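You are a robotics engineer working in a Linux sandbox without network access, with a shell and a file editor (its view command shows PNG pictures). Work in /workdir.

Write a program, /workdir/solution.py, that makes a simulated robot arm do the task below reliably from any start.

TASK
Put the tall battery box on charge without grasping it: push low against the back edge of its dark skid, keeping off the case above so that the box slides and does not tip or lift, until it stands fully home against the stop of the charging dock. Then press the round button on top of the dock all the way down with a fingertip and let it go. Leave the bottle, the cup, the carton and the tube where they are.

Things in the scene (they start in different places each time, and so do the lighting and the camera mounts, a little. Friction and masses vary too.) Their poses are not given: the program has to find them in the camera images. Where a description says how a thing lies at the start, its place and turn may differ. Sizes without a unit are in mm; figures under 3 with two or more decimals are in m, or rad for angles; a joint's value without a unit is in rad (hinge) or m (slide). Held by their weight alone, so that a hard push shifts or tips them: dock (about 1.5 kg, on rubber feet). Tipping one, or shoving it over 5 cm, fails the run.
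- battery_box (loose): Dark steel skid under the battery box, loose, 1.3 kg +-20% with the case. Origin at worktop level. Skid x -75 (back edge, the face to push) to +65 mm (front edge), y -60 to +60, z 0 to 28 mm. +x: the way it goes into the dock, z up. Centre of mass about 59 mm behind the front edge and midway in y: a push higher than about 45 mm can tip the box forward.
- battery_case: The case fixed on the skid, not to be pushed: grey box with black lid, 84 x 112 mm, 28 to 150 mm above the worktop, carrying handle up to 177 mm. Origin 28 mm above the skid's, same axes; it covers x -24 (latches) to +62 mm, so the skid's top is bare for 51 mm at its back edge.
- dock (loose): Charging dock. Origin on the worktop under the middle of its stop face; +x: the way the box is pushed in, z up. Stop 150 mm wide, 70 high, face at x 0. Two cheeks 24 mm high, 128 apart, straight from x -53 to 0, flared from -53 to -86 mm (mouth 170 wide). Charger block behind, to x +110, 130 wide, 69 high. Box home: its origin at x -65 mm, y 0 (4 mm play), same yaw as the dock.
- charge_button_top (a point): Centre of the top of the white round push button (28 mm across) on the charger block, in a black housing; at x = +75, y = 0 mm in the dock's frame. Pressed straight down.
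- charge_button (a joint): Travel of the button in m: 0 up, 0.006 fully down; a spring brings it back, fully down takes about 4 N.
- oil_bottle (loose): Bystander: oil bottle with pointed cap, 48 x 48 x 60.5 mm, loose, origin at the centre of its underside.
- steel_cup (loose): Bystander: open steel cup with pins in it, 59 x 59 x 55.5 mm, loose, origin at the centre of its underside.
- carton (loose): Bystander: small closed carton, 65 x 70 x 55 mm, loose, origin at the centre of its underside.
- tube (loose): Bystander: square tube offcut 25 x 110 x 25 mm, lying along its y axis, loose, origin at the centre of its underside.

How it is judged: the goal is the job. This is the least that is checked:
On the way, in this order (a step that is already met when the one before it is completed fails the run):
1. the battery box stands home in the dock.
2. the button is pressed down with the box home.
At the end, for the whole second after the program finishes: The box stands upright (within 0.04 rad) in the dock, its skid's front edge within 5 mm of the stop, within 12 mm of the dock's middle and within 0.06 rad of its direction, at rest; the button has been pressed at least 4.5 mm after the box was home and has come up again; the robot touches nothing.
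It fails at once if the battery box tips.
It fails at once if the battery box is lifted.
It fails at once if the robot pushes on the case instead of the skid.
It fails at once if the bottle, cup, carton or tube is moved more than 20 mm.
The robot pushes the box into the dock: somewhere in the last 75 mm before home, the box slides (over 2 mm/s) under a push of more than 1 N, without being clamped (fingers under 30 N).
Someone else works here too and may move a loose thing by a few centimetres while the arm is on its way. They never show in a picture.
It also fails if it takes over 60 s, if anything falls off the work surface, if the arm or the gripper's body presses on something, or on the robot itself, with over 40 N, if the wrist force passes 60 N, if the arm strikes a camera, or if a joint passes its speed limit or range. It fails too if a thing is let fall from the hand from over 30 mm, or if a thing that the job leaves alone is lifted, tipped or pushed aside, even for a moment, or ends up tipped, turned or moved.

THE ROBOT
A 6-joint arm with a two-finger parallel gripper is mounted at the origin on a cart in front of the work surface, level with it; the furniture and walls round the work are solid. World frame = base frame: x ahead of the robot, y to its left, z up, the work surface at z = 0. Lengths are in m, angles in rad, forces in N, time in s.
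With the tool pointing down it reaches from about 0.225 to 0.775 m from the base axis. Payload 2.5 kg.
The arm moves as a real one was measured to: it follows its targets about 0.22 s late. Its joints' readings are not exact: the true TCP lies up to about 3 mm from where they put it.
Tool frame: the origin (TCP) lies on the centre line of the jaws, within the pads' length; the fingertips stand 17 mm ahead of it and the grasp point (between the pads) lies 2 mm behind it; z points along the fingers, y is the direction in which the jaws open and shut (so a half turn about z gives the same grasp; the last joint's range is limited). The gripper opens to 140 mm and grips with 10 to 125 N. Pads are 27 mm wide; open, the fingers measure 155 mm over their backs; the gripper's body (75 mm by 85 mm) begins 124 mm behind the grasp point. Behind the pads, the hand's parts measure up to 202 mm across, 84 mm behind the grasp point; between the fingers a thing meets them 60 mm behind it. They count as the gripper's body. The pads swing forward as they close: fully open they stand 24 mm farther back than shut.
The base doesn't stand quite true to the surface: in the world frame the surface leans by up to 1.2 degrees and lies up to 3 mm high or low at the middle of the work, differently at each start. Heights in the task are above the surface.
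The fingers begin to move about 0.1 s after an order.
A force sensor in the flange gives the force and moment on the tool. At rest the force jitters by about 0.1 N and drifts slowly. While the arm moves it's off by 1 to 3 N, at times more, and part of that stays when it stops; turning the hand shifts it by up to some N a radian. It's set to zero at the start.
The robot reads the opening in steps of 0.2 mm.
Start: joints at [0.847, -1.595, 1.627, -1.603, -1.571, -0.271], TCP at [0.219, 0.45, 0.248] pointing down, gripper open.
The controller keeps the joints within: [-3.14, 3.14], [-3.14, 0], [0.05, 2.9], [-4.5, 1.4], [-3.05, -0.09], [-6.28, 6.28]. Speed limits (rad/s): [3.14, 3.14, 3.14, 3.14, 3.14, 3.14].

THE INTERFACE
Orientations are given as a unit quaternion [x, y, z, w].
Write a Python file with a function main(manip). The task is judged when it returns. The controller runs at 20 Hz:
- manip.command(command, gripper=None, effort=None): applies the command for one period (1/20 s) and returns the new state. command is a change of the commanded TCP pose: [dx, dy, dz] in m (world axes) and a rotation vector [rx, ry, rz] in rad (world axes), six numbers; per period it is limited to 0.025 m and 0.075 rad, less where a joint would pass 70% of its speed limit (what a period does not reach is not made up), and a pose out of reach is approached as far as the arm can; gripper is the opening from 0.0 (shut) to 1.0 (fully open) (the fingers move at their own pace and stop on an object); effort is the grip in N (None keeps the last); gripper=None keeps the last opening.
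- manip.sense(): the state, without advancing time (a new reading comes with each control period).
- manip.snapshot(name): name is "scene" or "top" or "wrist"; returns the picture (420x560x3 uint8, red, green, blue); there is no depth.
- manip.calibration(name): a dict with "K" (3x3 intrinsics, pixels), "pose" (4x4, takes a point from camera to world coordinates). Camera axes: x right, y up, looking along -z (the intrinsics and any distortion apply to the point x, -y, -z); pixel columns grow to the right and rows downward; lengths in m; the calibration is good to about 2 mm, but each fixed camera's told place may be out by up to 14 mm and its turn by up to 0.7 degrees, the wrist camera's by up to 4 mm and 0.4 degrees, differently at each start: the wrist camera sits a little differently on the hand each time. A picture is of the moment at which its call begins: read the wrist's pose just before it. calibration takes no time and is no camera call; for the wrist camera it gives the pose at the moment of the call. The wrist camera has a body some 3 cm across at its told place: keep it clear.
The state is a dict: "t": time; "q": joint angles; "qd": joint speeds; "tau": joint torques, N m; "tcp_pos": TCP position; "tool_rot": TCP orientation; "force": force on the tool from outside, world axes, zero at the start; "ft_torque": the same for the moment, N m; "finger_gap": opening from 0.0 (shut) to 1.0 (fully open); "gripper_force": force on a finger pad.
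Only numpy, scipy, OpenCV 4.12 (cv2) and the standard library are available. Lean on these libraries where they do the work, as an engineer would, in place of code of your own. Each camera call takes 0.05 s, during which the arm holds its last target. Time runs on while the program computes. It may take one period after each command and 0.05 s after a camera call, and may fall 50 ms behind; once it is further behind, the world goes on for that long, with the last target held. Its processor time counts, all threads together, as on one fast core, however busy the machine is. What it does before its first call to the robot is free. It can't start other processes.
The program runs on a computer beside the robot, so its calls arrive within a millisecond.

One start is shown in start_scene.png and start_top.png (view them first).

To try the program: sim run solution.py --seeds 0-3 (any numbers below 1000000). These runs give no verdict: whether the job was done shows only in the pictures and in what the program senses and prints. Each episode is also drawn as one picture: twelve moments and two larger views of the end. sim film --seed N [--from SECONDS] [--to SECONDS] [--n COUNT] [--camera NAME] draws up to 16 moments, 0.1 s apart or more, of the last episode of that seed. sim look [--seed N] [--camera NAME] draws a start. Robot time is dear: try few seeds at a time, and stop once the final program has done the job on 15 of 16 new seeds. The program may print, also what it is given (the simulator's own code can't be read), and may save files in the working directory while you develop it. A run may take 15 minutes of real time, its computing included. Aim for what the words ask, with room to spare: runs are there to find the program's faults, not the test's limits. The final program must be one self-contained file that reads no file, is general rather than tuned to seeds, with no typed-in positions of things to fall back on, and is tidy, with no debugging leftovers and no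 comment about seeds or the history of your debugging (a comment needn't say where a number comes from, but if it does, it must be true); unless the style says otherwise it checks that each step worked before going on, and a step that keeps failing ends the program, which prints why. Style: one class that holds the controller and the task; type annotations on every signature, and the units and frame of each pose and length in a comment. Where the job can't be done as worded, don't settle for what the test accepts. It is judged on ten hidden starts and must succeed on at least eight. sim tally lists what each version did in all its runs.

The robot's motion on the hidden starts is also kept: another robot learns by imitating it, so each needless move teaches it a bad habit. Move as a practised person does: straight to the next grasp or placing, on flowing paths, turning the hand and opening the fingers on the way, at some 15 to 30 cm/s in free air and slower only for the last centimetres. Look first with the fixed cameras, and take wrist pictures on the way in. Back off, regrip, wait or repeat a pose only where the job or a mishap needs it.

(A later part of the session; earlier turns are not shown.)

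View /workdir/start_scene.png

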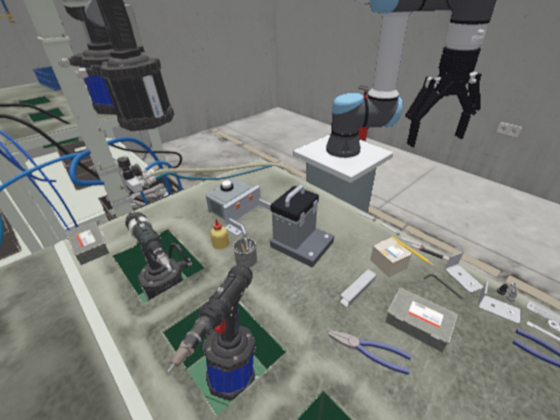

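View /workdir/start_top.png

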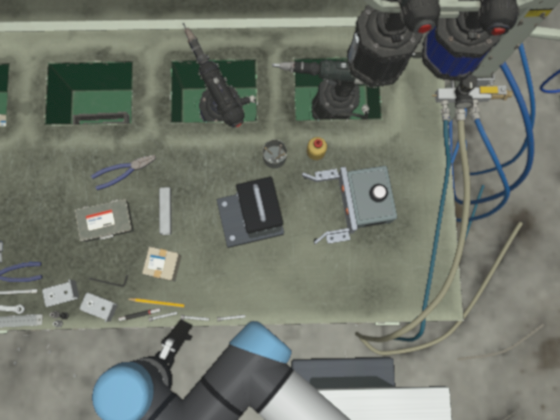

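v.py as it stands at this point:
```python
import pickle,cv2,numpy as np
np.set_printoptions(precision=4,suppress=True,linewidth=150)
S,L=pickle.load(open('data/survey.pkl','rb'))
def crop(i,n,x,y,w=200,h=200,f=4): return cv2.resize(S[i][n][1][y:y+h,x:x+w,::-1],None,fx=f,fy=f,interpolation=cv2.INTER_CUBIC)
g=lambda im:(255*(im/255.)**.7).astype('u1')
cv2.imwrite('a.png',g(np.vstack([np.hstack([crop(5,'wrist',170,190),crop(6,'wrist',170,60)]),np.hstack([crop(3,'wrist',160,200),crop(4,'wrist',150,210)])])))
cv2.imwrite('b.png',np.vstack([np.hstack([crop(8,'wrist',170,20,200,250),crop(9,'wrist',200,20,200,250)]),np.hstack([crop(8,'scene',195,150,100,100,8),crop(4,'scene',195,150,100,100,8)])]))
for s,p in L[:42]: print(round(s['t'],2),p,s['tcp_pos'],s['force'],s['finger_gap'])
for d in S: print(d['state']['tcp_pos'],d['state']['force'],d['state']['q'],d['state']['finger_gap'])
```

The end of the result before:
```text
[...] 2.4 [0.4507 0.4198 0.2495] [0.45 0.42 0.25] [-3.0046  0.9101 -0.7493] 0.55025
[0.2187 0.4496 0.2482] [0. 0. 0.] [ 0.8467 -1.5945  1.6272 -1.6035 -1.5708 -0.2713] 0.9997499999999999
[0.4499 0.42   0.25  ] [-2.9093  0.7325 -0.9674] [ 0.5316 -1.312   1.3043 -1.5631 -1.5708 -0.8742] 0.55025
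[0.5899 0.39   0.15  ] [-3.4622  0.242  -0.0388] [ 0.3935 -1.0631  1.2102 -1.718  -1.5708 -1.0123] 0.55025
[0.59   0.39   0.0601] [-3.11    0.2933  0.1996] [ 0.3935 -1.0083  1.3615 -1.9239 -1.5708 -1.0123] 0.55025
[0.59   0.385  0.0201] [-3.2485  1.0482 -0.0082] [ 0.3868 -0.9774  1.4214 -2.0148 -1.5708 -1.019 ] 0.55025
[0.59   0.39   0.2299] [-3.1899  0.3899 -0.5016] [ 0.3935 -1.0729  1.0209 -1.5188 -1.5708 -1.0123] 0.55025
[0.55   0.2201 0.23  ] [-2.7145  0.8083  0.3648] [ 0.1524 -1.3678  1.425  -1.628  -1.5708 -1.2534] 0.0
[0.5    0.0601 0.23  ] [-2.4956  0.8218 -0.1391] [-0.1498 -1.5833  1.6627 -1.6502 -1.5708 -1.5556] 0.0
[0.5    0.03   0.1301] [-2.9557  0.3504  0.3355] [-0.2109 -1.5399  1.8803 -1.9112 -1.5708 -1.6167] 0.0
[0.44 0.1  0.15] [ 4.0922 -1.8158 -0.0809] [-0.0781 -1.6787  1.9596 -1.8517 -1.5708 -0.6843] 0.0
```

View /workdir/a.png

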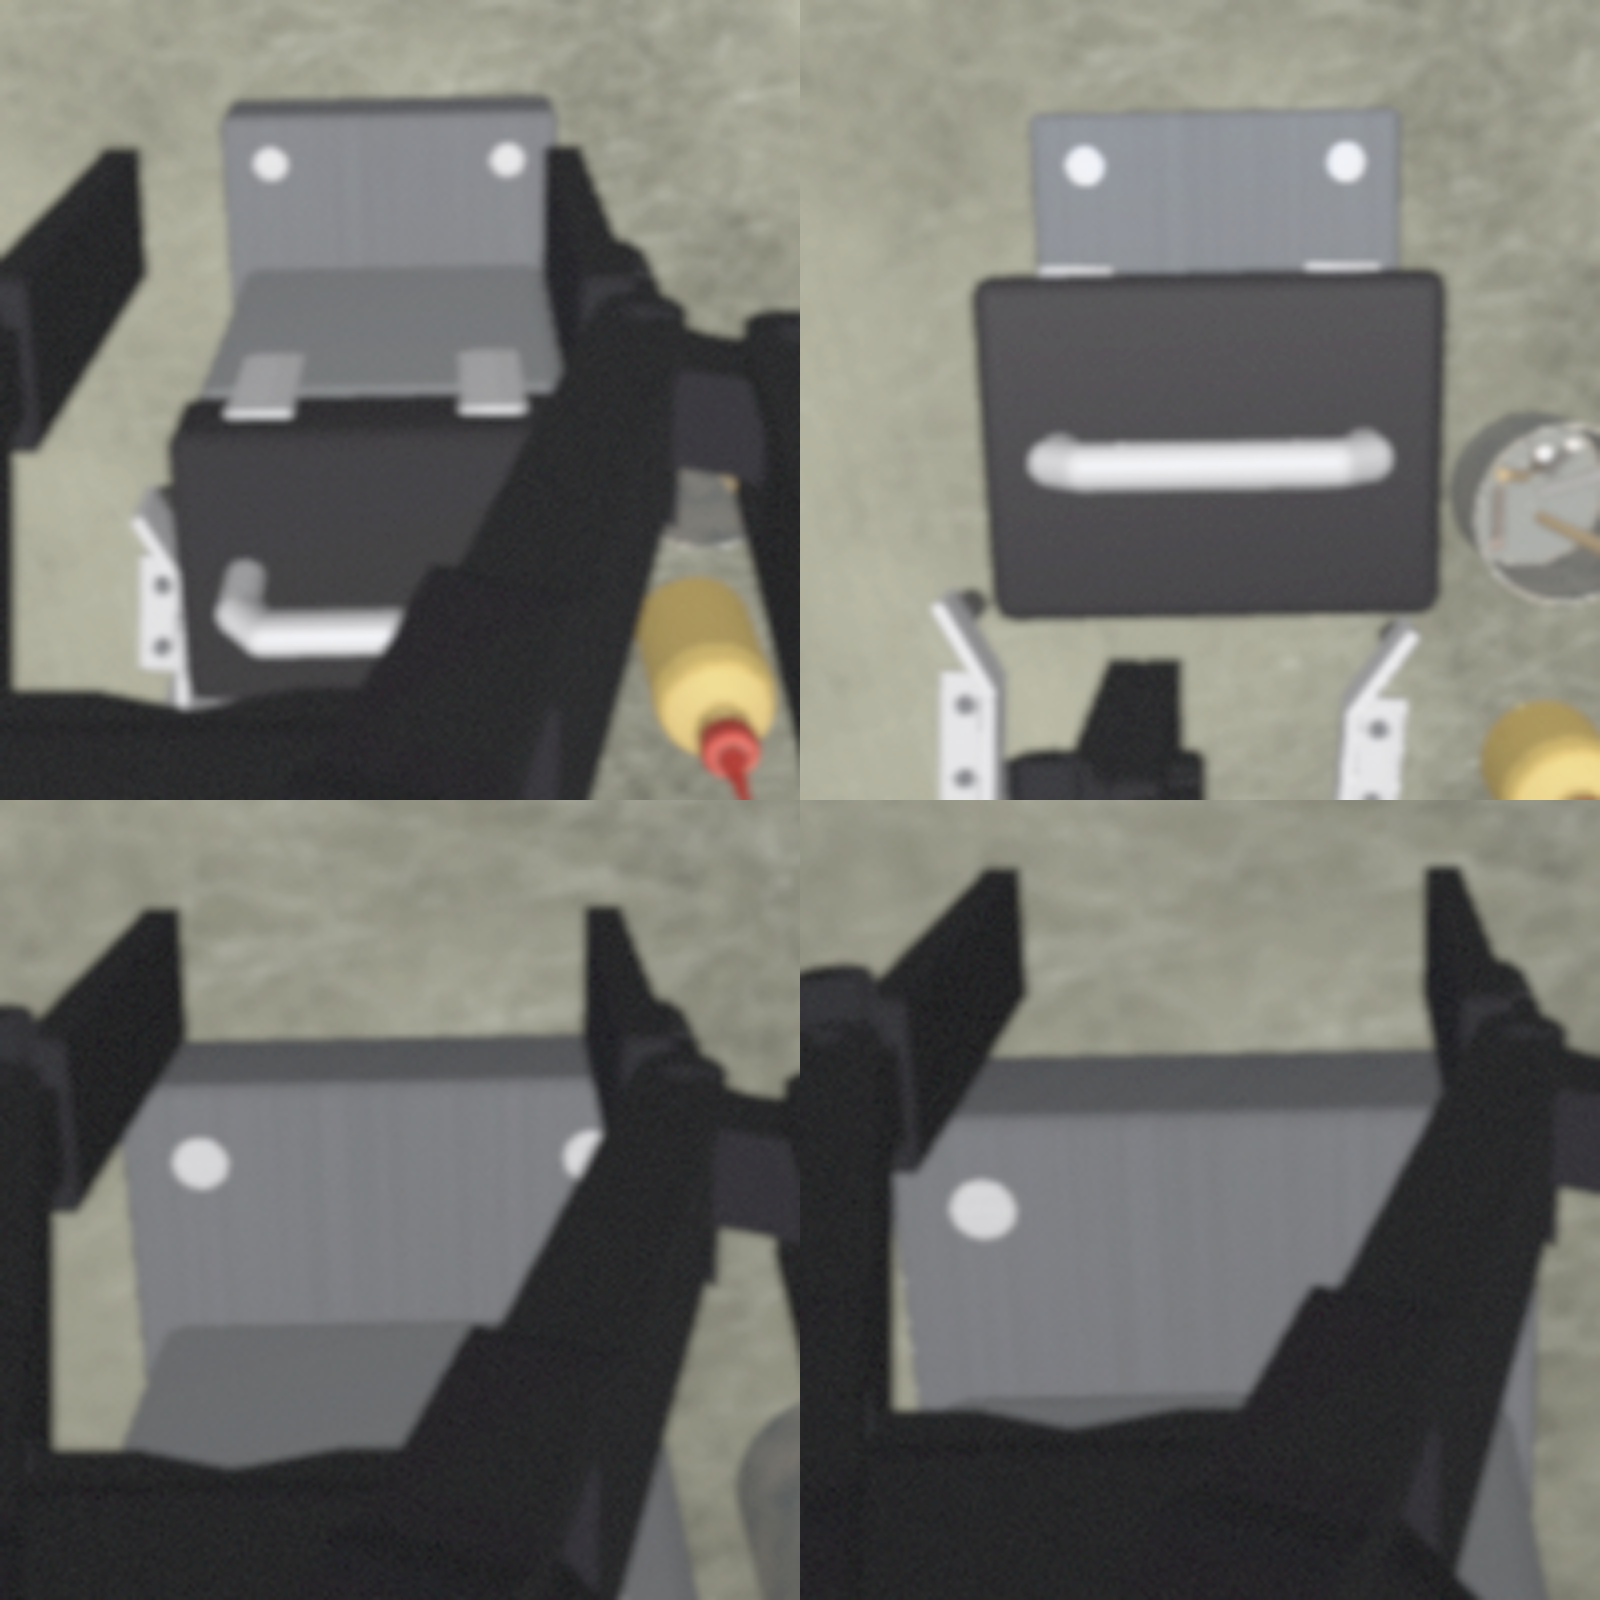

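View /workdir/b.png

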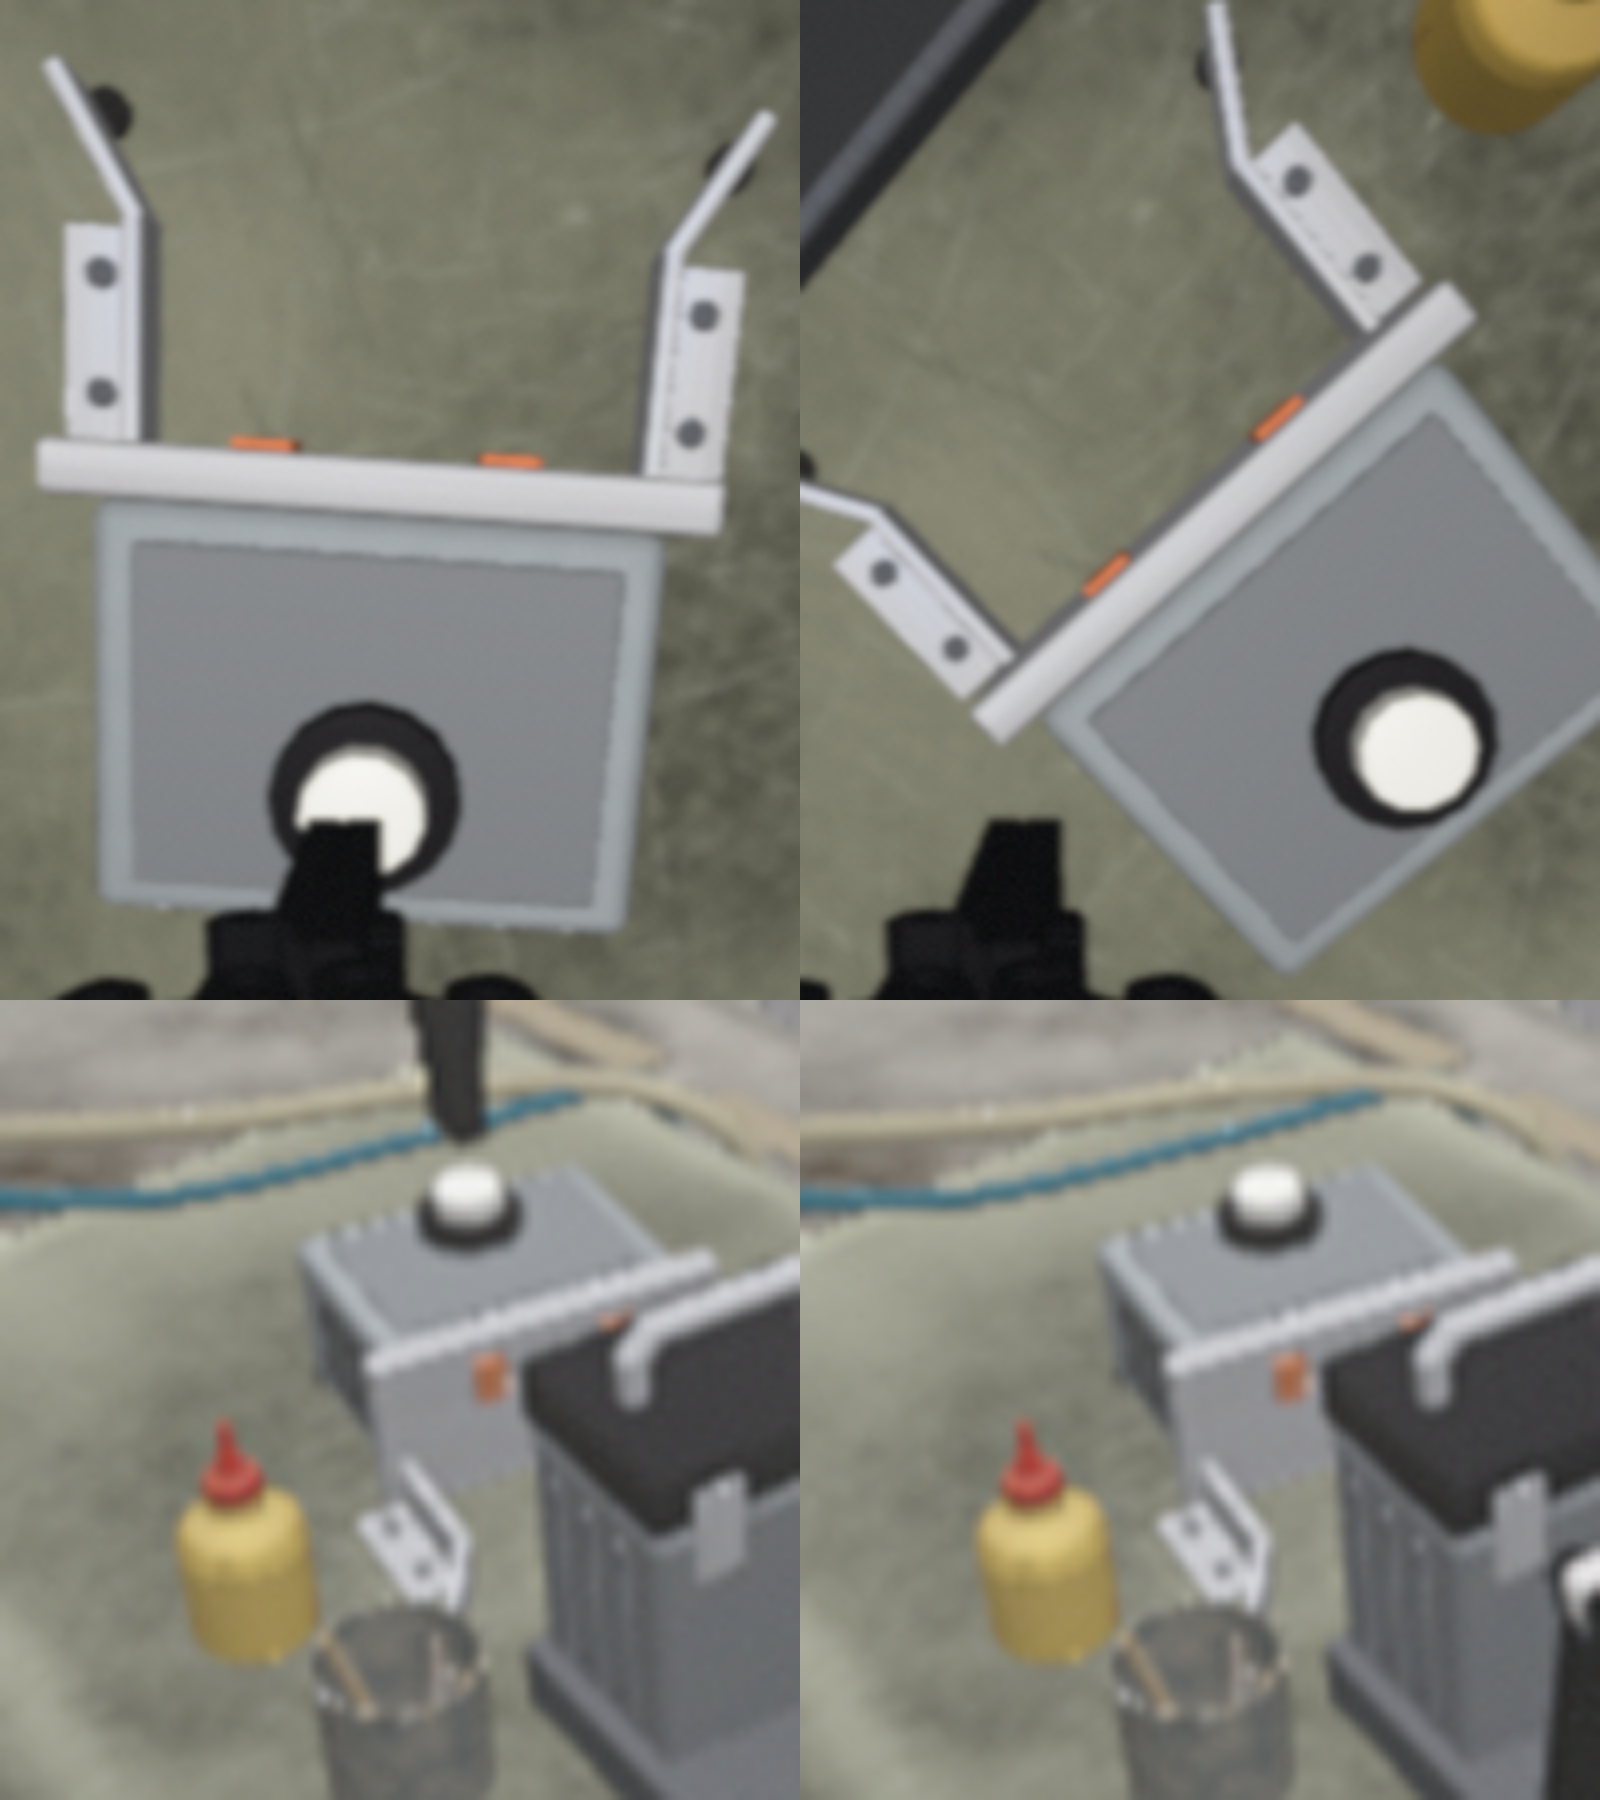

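```bash
cd /workdir; cat > v.py <<'E'
import pickle,cv2,numpy as np
np.set_printoptions(precision=1,suppress=True,linewidth=150)
S,L=pickle.load(open('data/survey.pkl','rb'))
off={5:(170,190,0,0),6:(170,60,800,0),3:(160,200,0,800),4:(150,210,800,800),8:(170,20,0,0),9:(200,20,800,0)}
def ray(i,u,v):
    x,y,a,b=off[i]; c=S[i]['wrist'][0]; K,T=c['K'],c['pose']
    r=T[:3,:3]@(np.linalg.solve(K,[x+(u-a)/4-.5,y+(v-b)/4-.5,1])*[1,-1,-1]); return T[:3,3]*1e3,r/np.linalg.norm(r)
def tri(*o):
    A=0;b=0
    for p in o:
        c,r=ray(*p); M=np.eye(3)-np.outer(r,r); A=A+M;b=b+M@c
    return np.linalg.solve(A,b)
def at(p,z):
    c,r=ray(*p); return c+r*(z-c[2])/r[2]
def frame(o,ey):
    ey=ey/np.linalg.norm(ey); ex=np.cross(ey,[0,0,1]); ex/=np.linalg.norm(ex); return lambda p:np.array([ex,ey,np.cross(ex,ey)])@(p-o)
bl=tri((5,270,163),(6,1084,165),(3,200,1163),(4,983,1209)); br=tri((5,507,159),(6,1345,161),(3,591,1160))
cl=tri((5,222,118),(6,1031,115)); cr=tri((5,553,113),(6,1399,109))
print(bl,br,cl,cr)
F=frame((cl+cr)/2,br-bl); o=np.array([-75,0,28])
for p in (bl,br,cl,cr): print(F(p)+o)
z0=bl[2]-28
for p in ((975,279),(1444,270),(999,618),(1438,610)): print('lid',F(at((6,*p),z0+147))+o)
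for p in ((1028,465),(1394,457),(1210,441),(1210,490)): print('handle',F(at((6,*p),z0+171))+o)
print('handle',F(tri((5,265,635),(6,1075,466)))+o)
print('latch',F(tri((5,224,414),(6,1038,271)))+o,F(tri((5,528,408),(6,1381,265)))+o)
print('lid bottom',F(tri((5,192,402),(5,192,402),(6,975,279)))+o)
print('case foot',F(at((5,247,271),z0+28))+o,F(at((3,175,1328),z0+28))+o)
print('skid foot',F(at((5,235,102),z0))+o,F(at((3,400,1038),z0))+o,F(at((4,1200,1055),z0))+o,F(at((4,1200,1111),z0+28))+o)
print('bolt dia',np.linalg.norm(at((4,949,1209),z0+28)-at((4,1017,1209),z0+28)))
pts={'stop':[((38,438),(972,713)),((37,488),(1002,744)),((723,485),(1446,281)),((719,535),(1476,316))],
'hole':[((101,272),(883,573)),((101,392),(956,649)),((704,315),(1297,181)),((691,433),(1367,268))],
'button':[((361,815),(1420,753)),((364,797),(1405,738))],'flange':[((66,224),(834,563)),((745,271),(1295,122))],
'panel':[((133,541),(1087,720)),((626,573),(1433,411)),((132,881),(1290,943))],'block':[((97,503),(1046,712)),((663,537),(1438,364)),((101,900),(1288,973))],
'knee':[((133,212),(880,514)),((674,250),(1239,163))],'tip':[((770,114),(1214,0))]}
P={k:[tri((8,*a),(9,*b)) for a,b in v] for k,v in pts.items()}
s=P['stop']; print(s)
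F=frame((s[0]+s[2])/2,s[2]-s[0]+s[3]-s[1])
for k,v in P.items():
    for p in v: print(k,F(p)+[0,0,70])
zb=P['button'][0][2]
print(np.linalg.norm(at((9,1360,753),zb)-at((9,1480,753),zb)),np.linalg.norm(at((9,1314,738),zb-14)-at((9,1497,738),zb-14)))
E
python3 v.py;python3 -c "
import cv2,numpy as np
ims=[cv2.imread(f'pics/look_{s}.png')[100:320,130:450] for s in range(13,61)]
cv2.imwrite('a.png',np.vstack([np.hstack(ims[i:i+6]) for i in range(0,48,6)]))"
```

View /workdir/a.png

```text
[540.3 344.8  34.1] [623.3 332.9  35.6] [525.1 363.6  31.6] [641.7 346.1  31.4]
[-58.9 -41.1  31.3]
[-58.9  42.6  31.3]
[-75.3 -58.9  29.2]
[-74.7  58.9  26.8]
lid [-20.9 -51.5 150.5]
lid [-20.6  57.  148.6]
lid [ 60.3 -51.6 150.5]
lid [ 60.4  56.9 148.6]
handle [ 19.6 -37.  174.2]
handle [ 19.5  43.4 172.8]
handle [ 15.2   3.2 173.5]
handle [ 26.    2.9 173.5]
handle [ 20.  -24.8 175.5]
latch [-22.6 -38.1 141.7] [-22.3  44.1 139.2]
lid bottom [-21.2 -51.1 132.7]
case foot [-18.  -52.5  31.5] [-18.3 -48.8  31.4]
skid foot [-74.4 -58.9   3.6] [-74.9   1.1   2.5] [-74.8  -3.    2.6] [-77.5   0.7  30.5]
bolt dia 12.393989379025003
[array([440.9, 124.2,  52.7]), array([439.1, 113.2,  55.8]), array([598.8,  87. ,  40.5]), array([597.5,  74.9,  36.4])]
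stop [  0.2 -81.3  68.2]
stop [ 11.4 -80.8  71.4]
stop [-0.2 81.3 71.8]
stop [11.8 83.3 67.8]
hole [-47.5 -81.9 -10.1]
hole [-14.2 -80.9  -5.3]
hole [-48.5  92.1   2.8]
hole [-15.3  93.2  -0.1]
button [81.9 -2.6 89.7]
button [80.7 -1.5 76.9]
flange [-59.8 -91.4 -10.3]
flange [-61.8 103.4   0.6]
panel [ 23.1 -61.   59.4]
panel [23.4 62.4 60.3]
panel [117.  -63.   41.7]
block [ 13.4 -66.9  71.6]
block [13.6 67.5 71.6]
block [115.5 -67.7  61.3]
knee [-56.9 -66.4  31. ]
knee [-61.3  75.6  23.3]
tip [-97.9  98.5  21.5]
30.19800336377621 48.13930965715017
```

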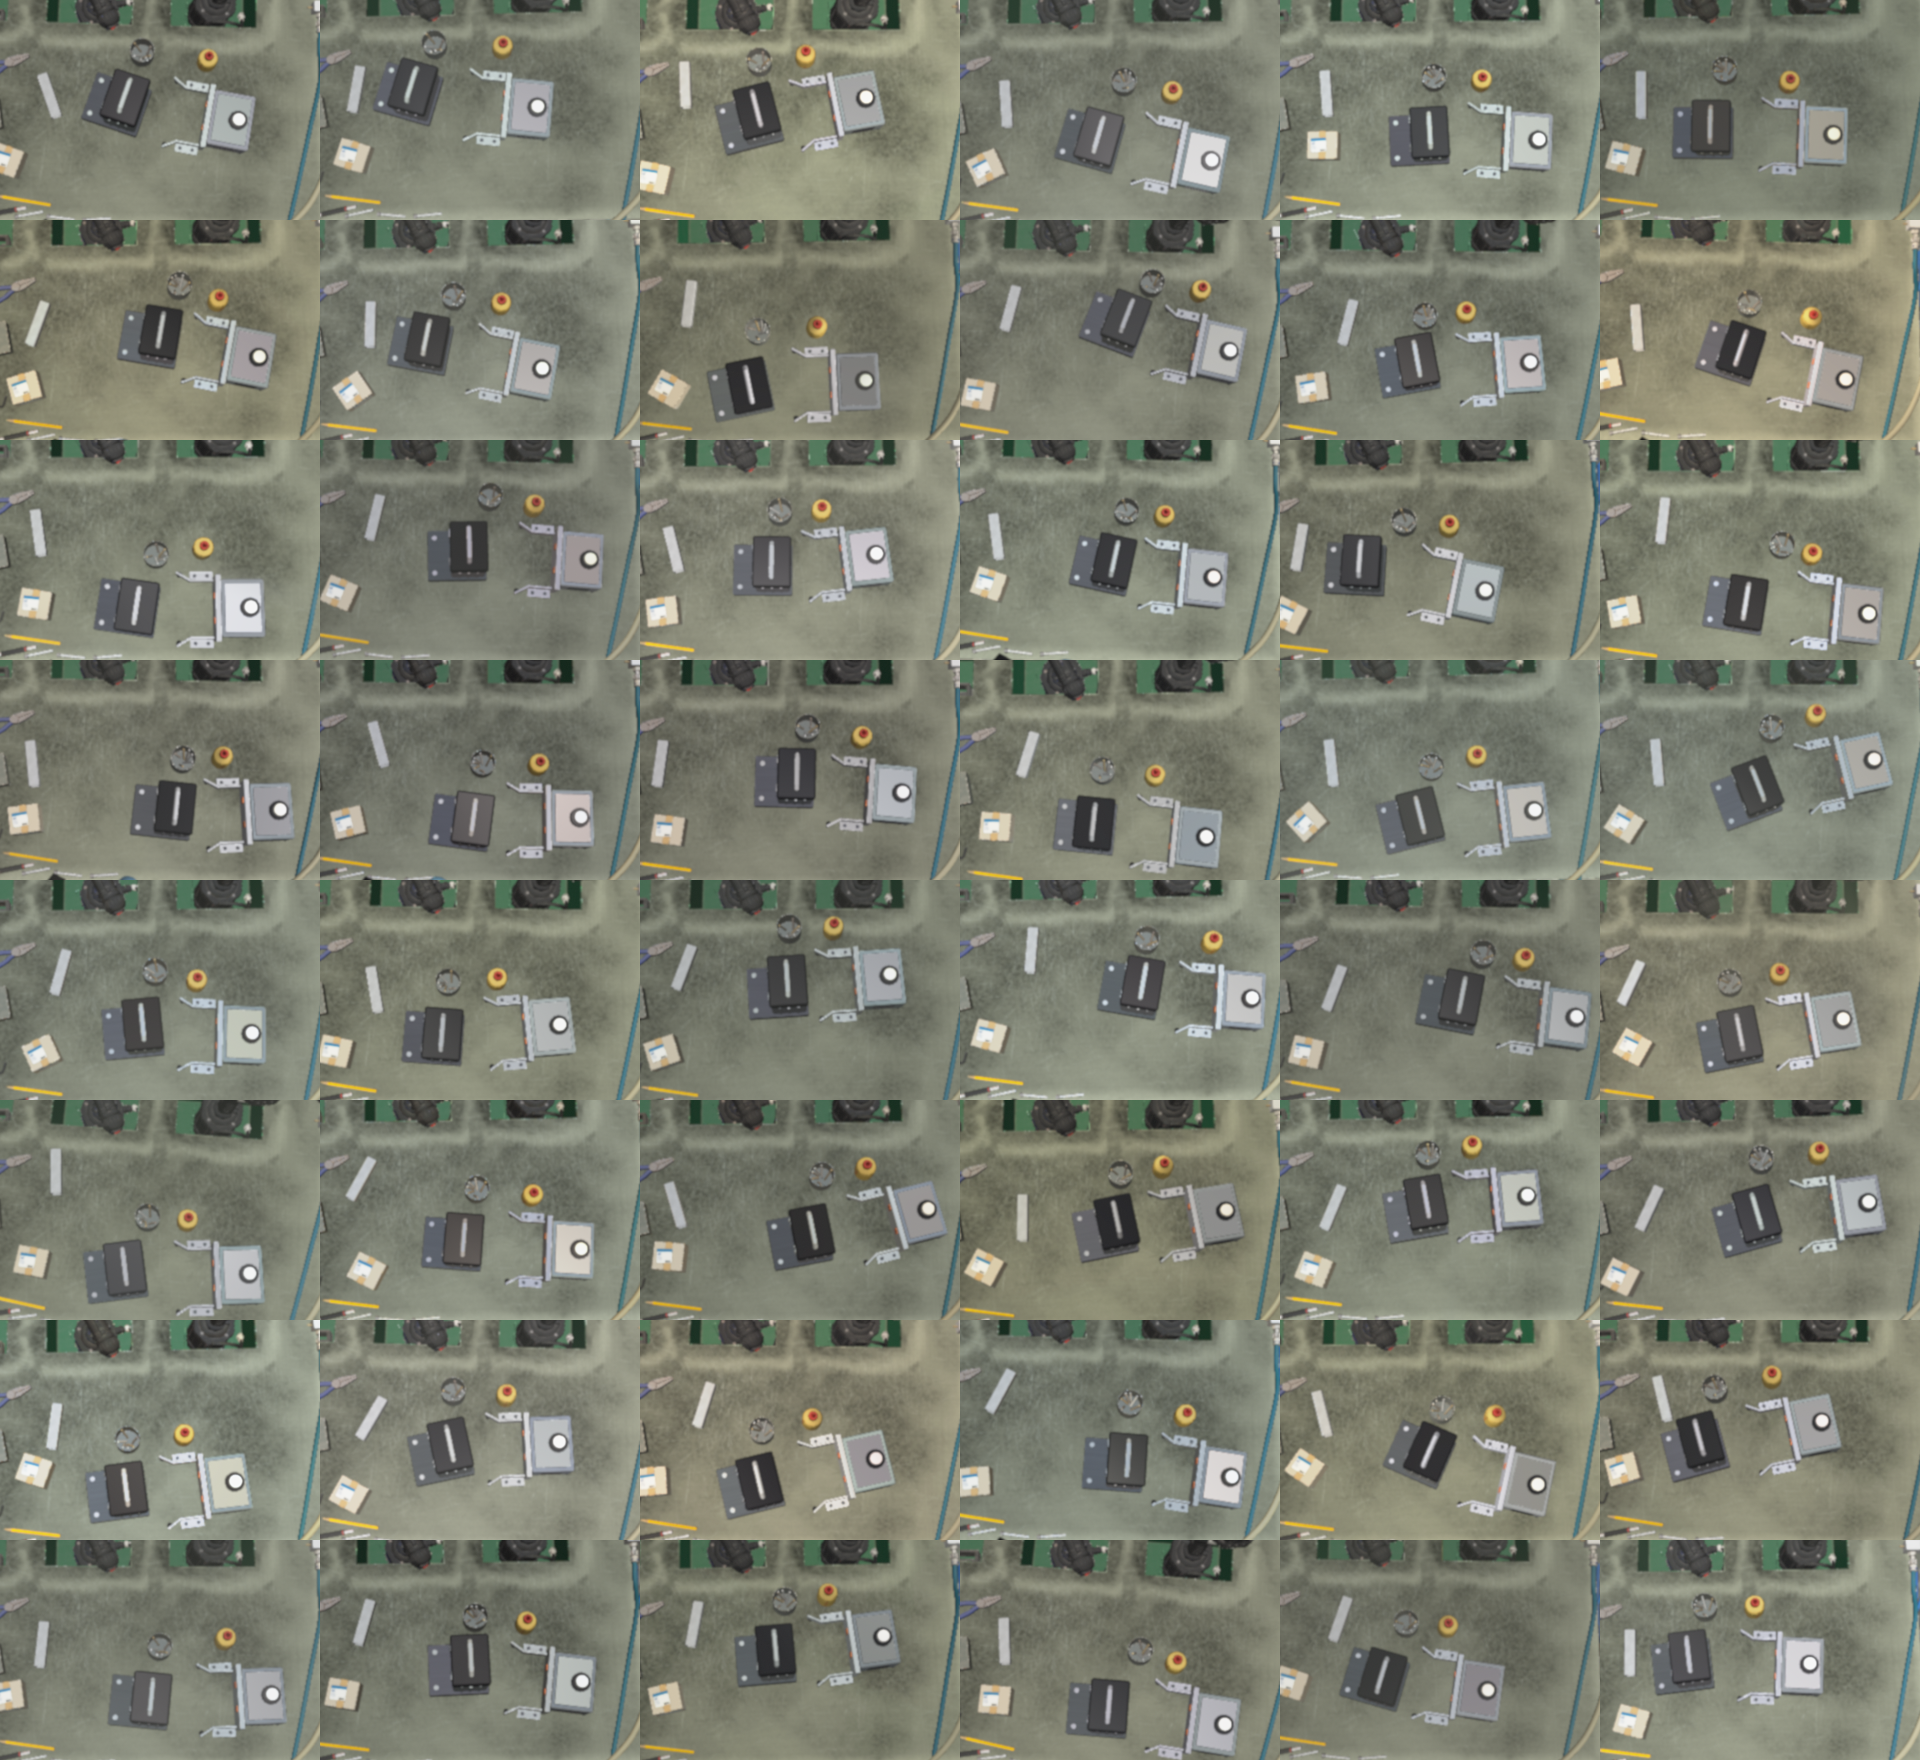

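```bash
cd /workdir; cat > v.py <<'E'
# bundle-adjust hand-picked dock points, with the stated dimensions as anchors
import pickle,cv2,numpy as np
from scipy.optimize import least_squares
from scipy.spatial.transform import Rotation as R
np.set_printoptions(precision=1,suppress=True,linewidth=150)
S,L=pickle.load(open('data/survey.pkl','rb'))
def crop(i,n,x,y,w=200,h=200,f=4): return cv2.resize(S[i][n][1][y:y+h,x:x+w,::-1],None,fx=f,fy=f,interpolation=cv2.INTER_CUBIC)
cv2.imwrite('a.png',np.hstack([crop(7,'wrist',180,60),crop(0,'wrist',360,220)]))
E
python3 v.py
```

View /workdir/a.png

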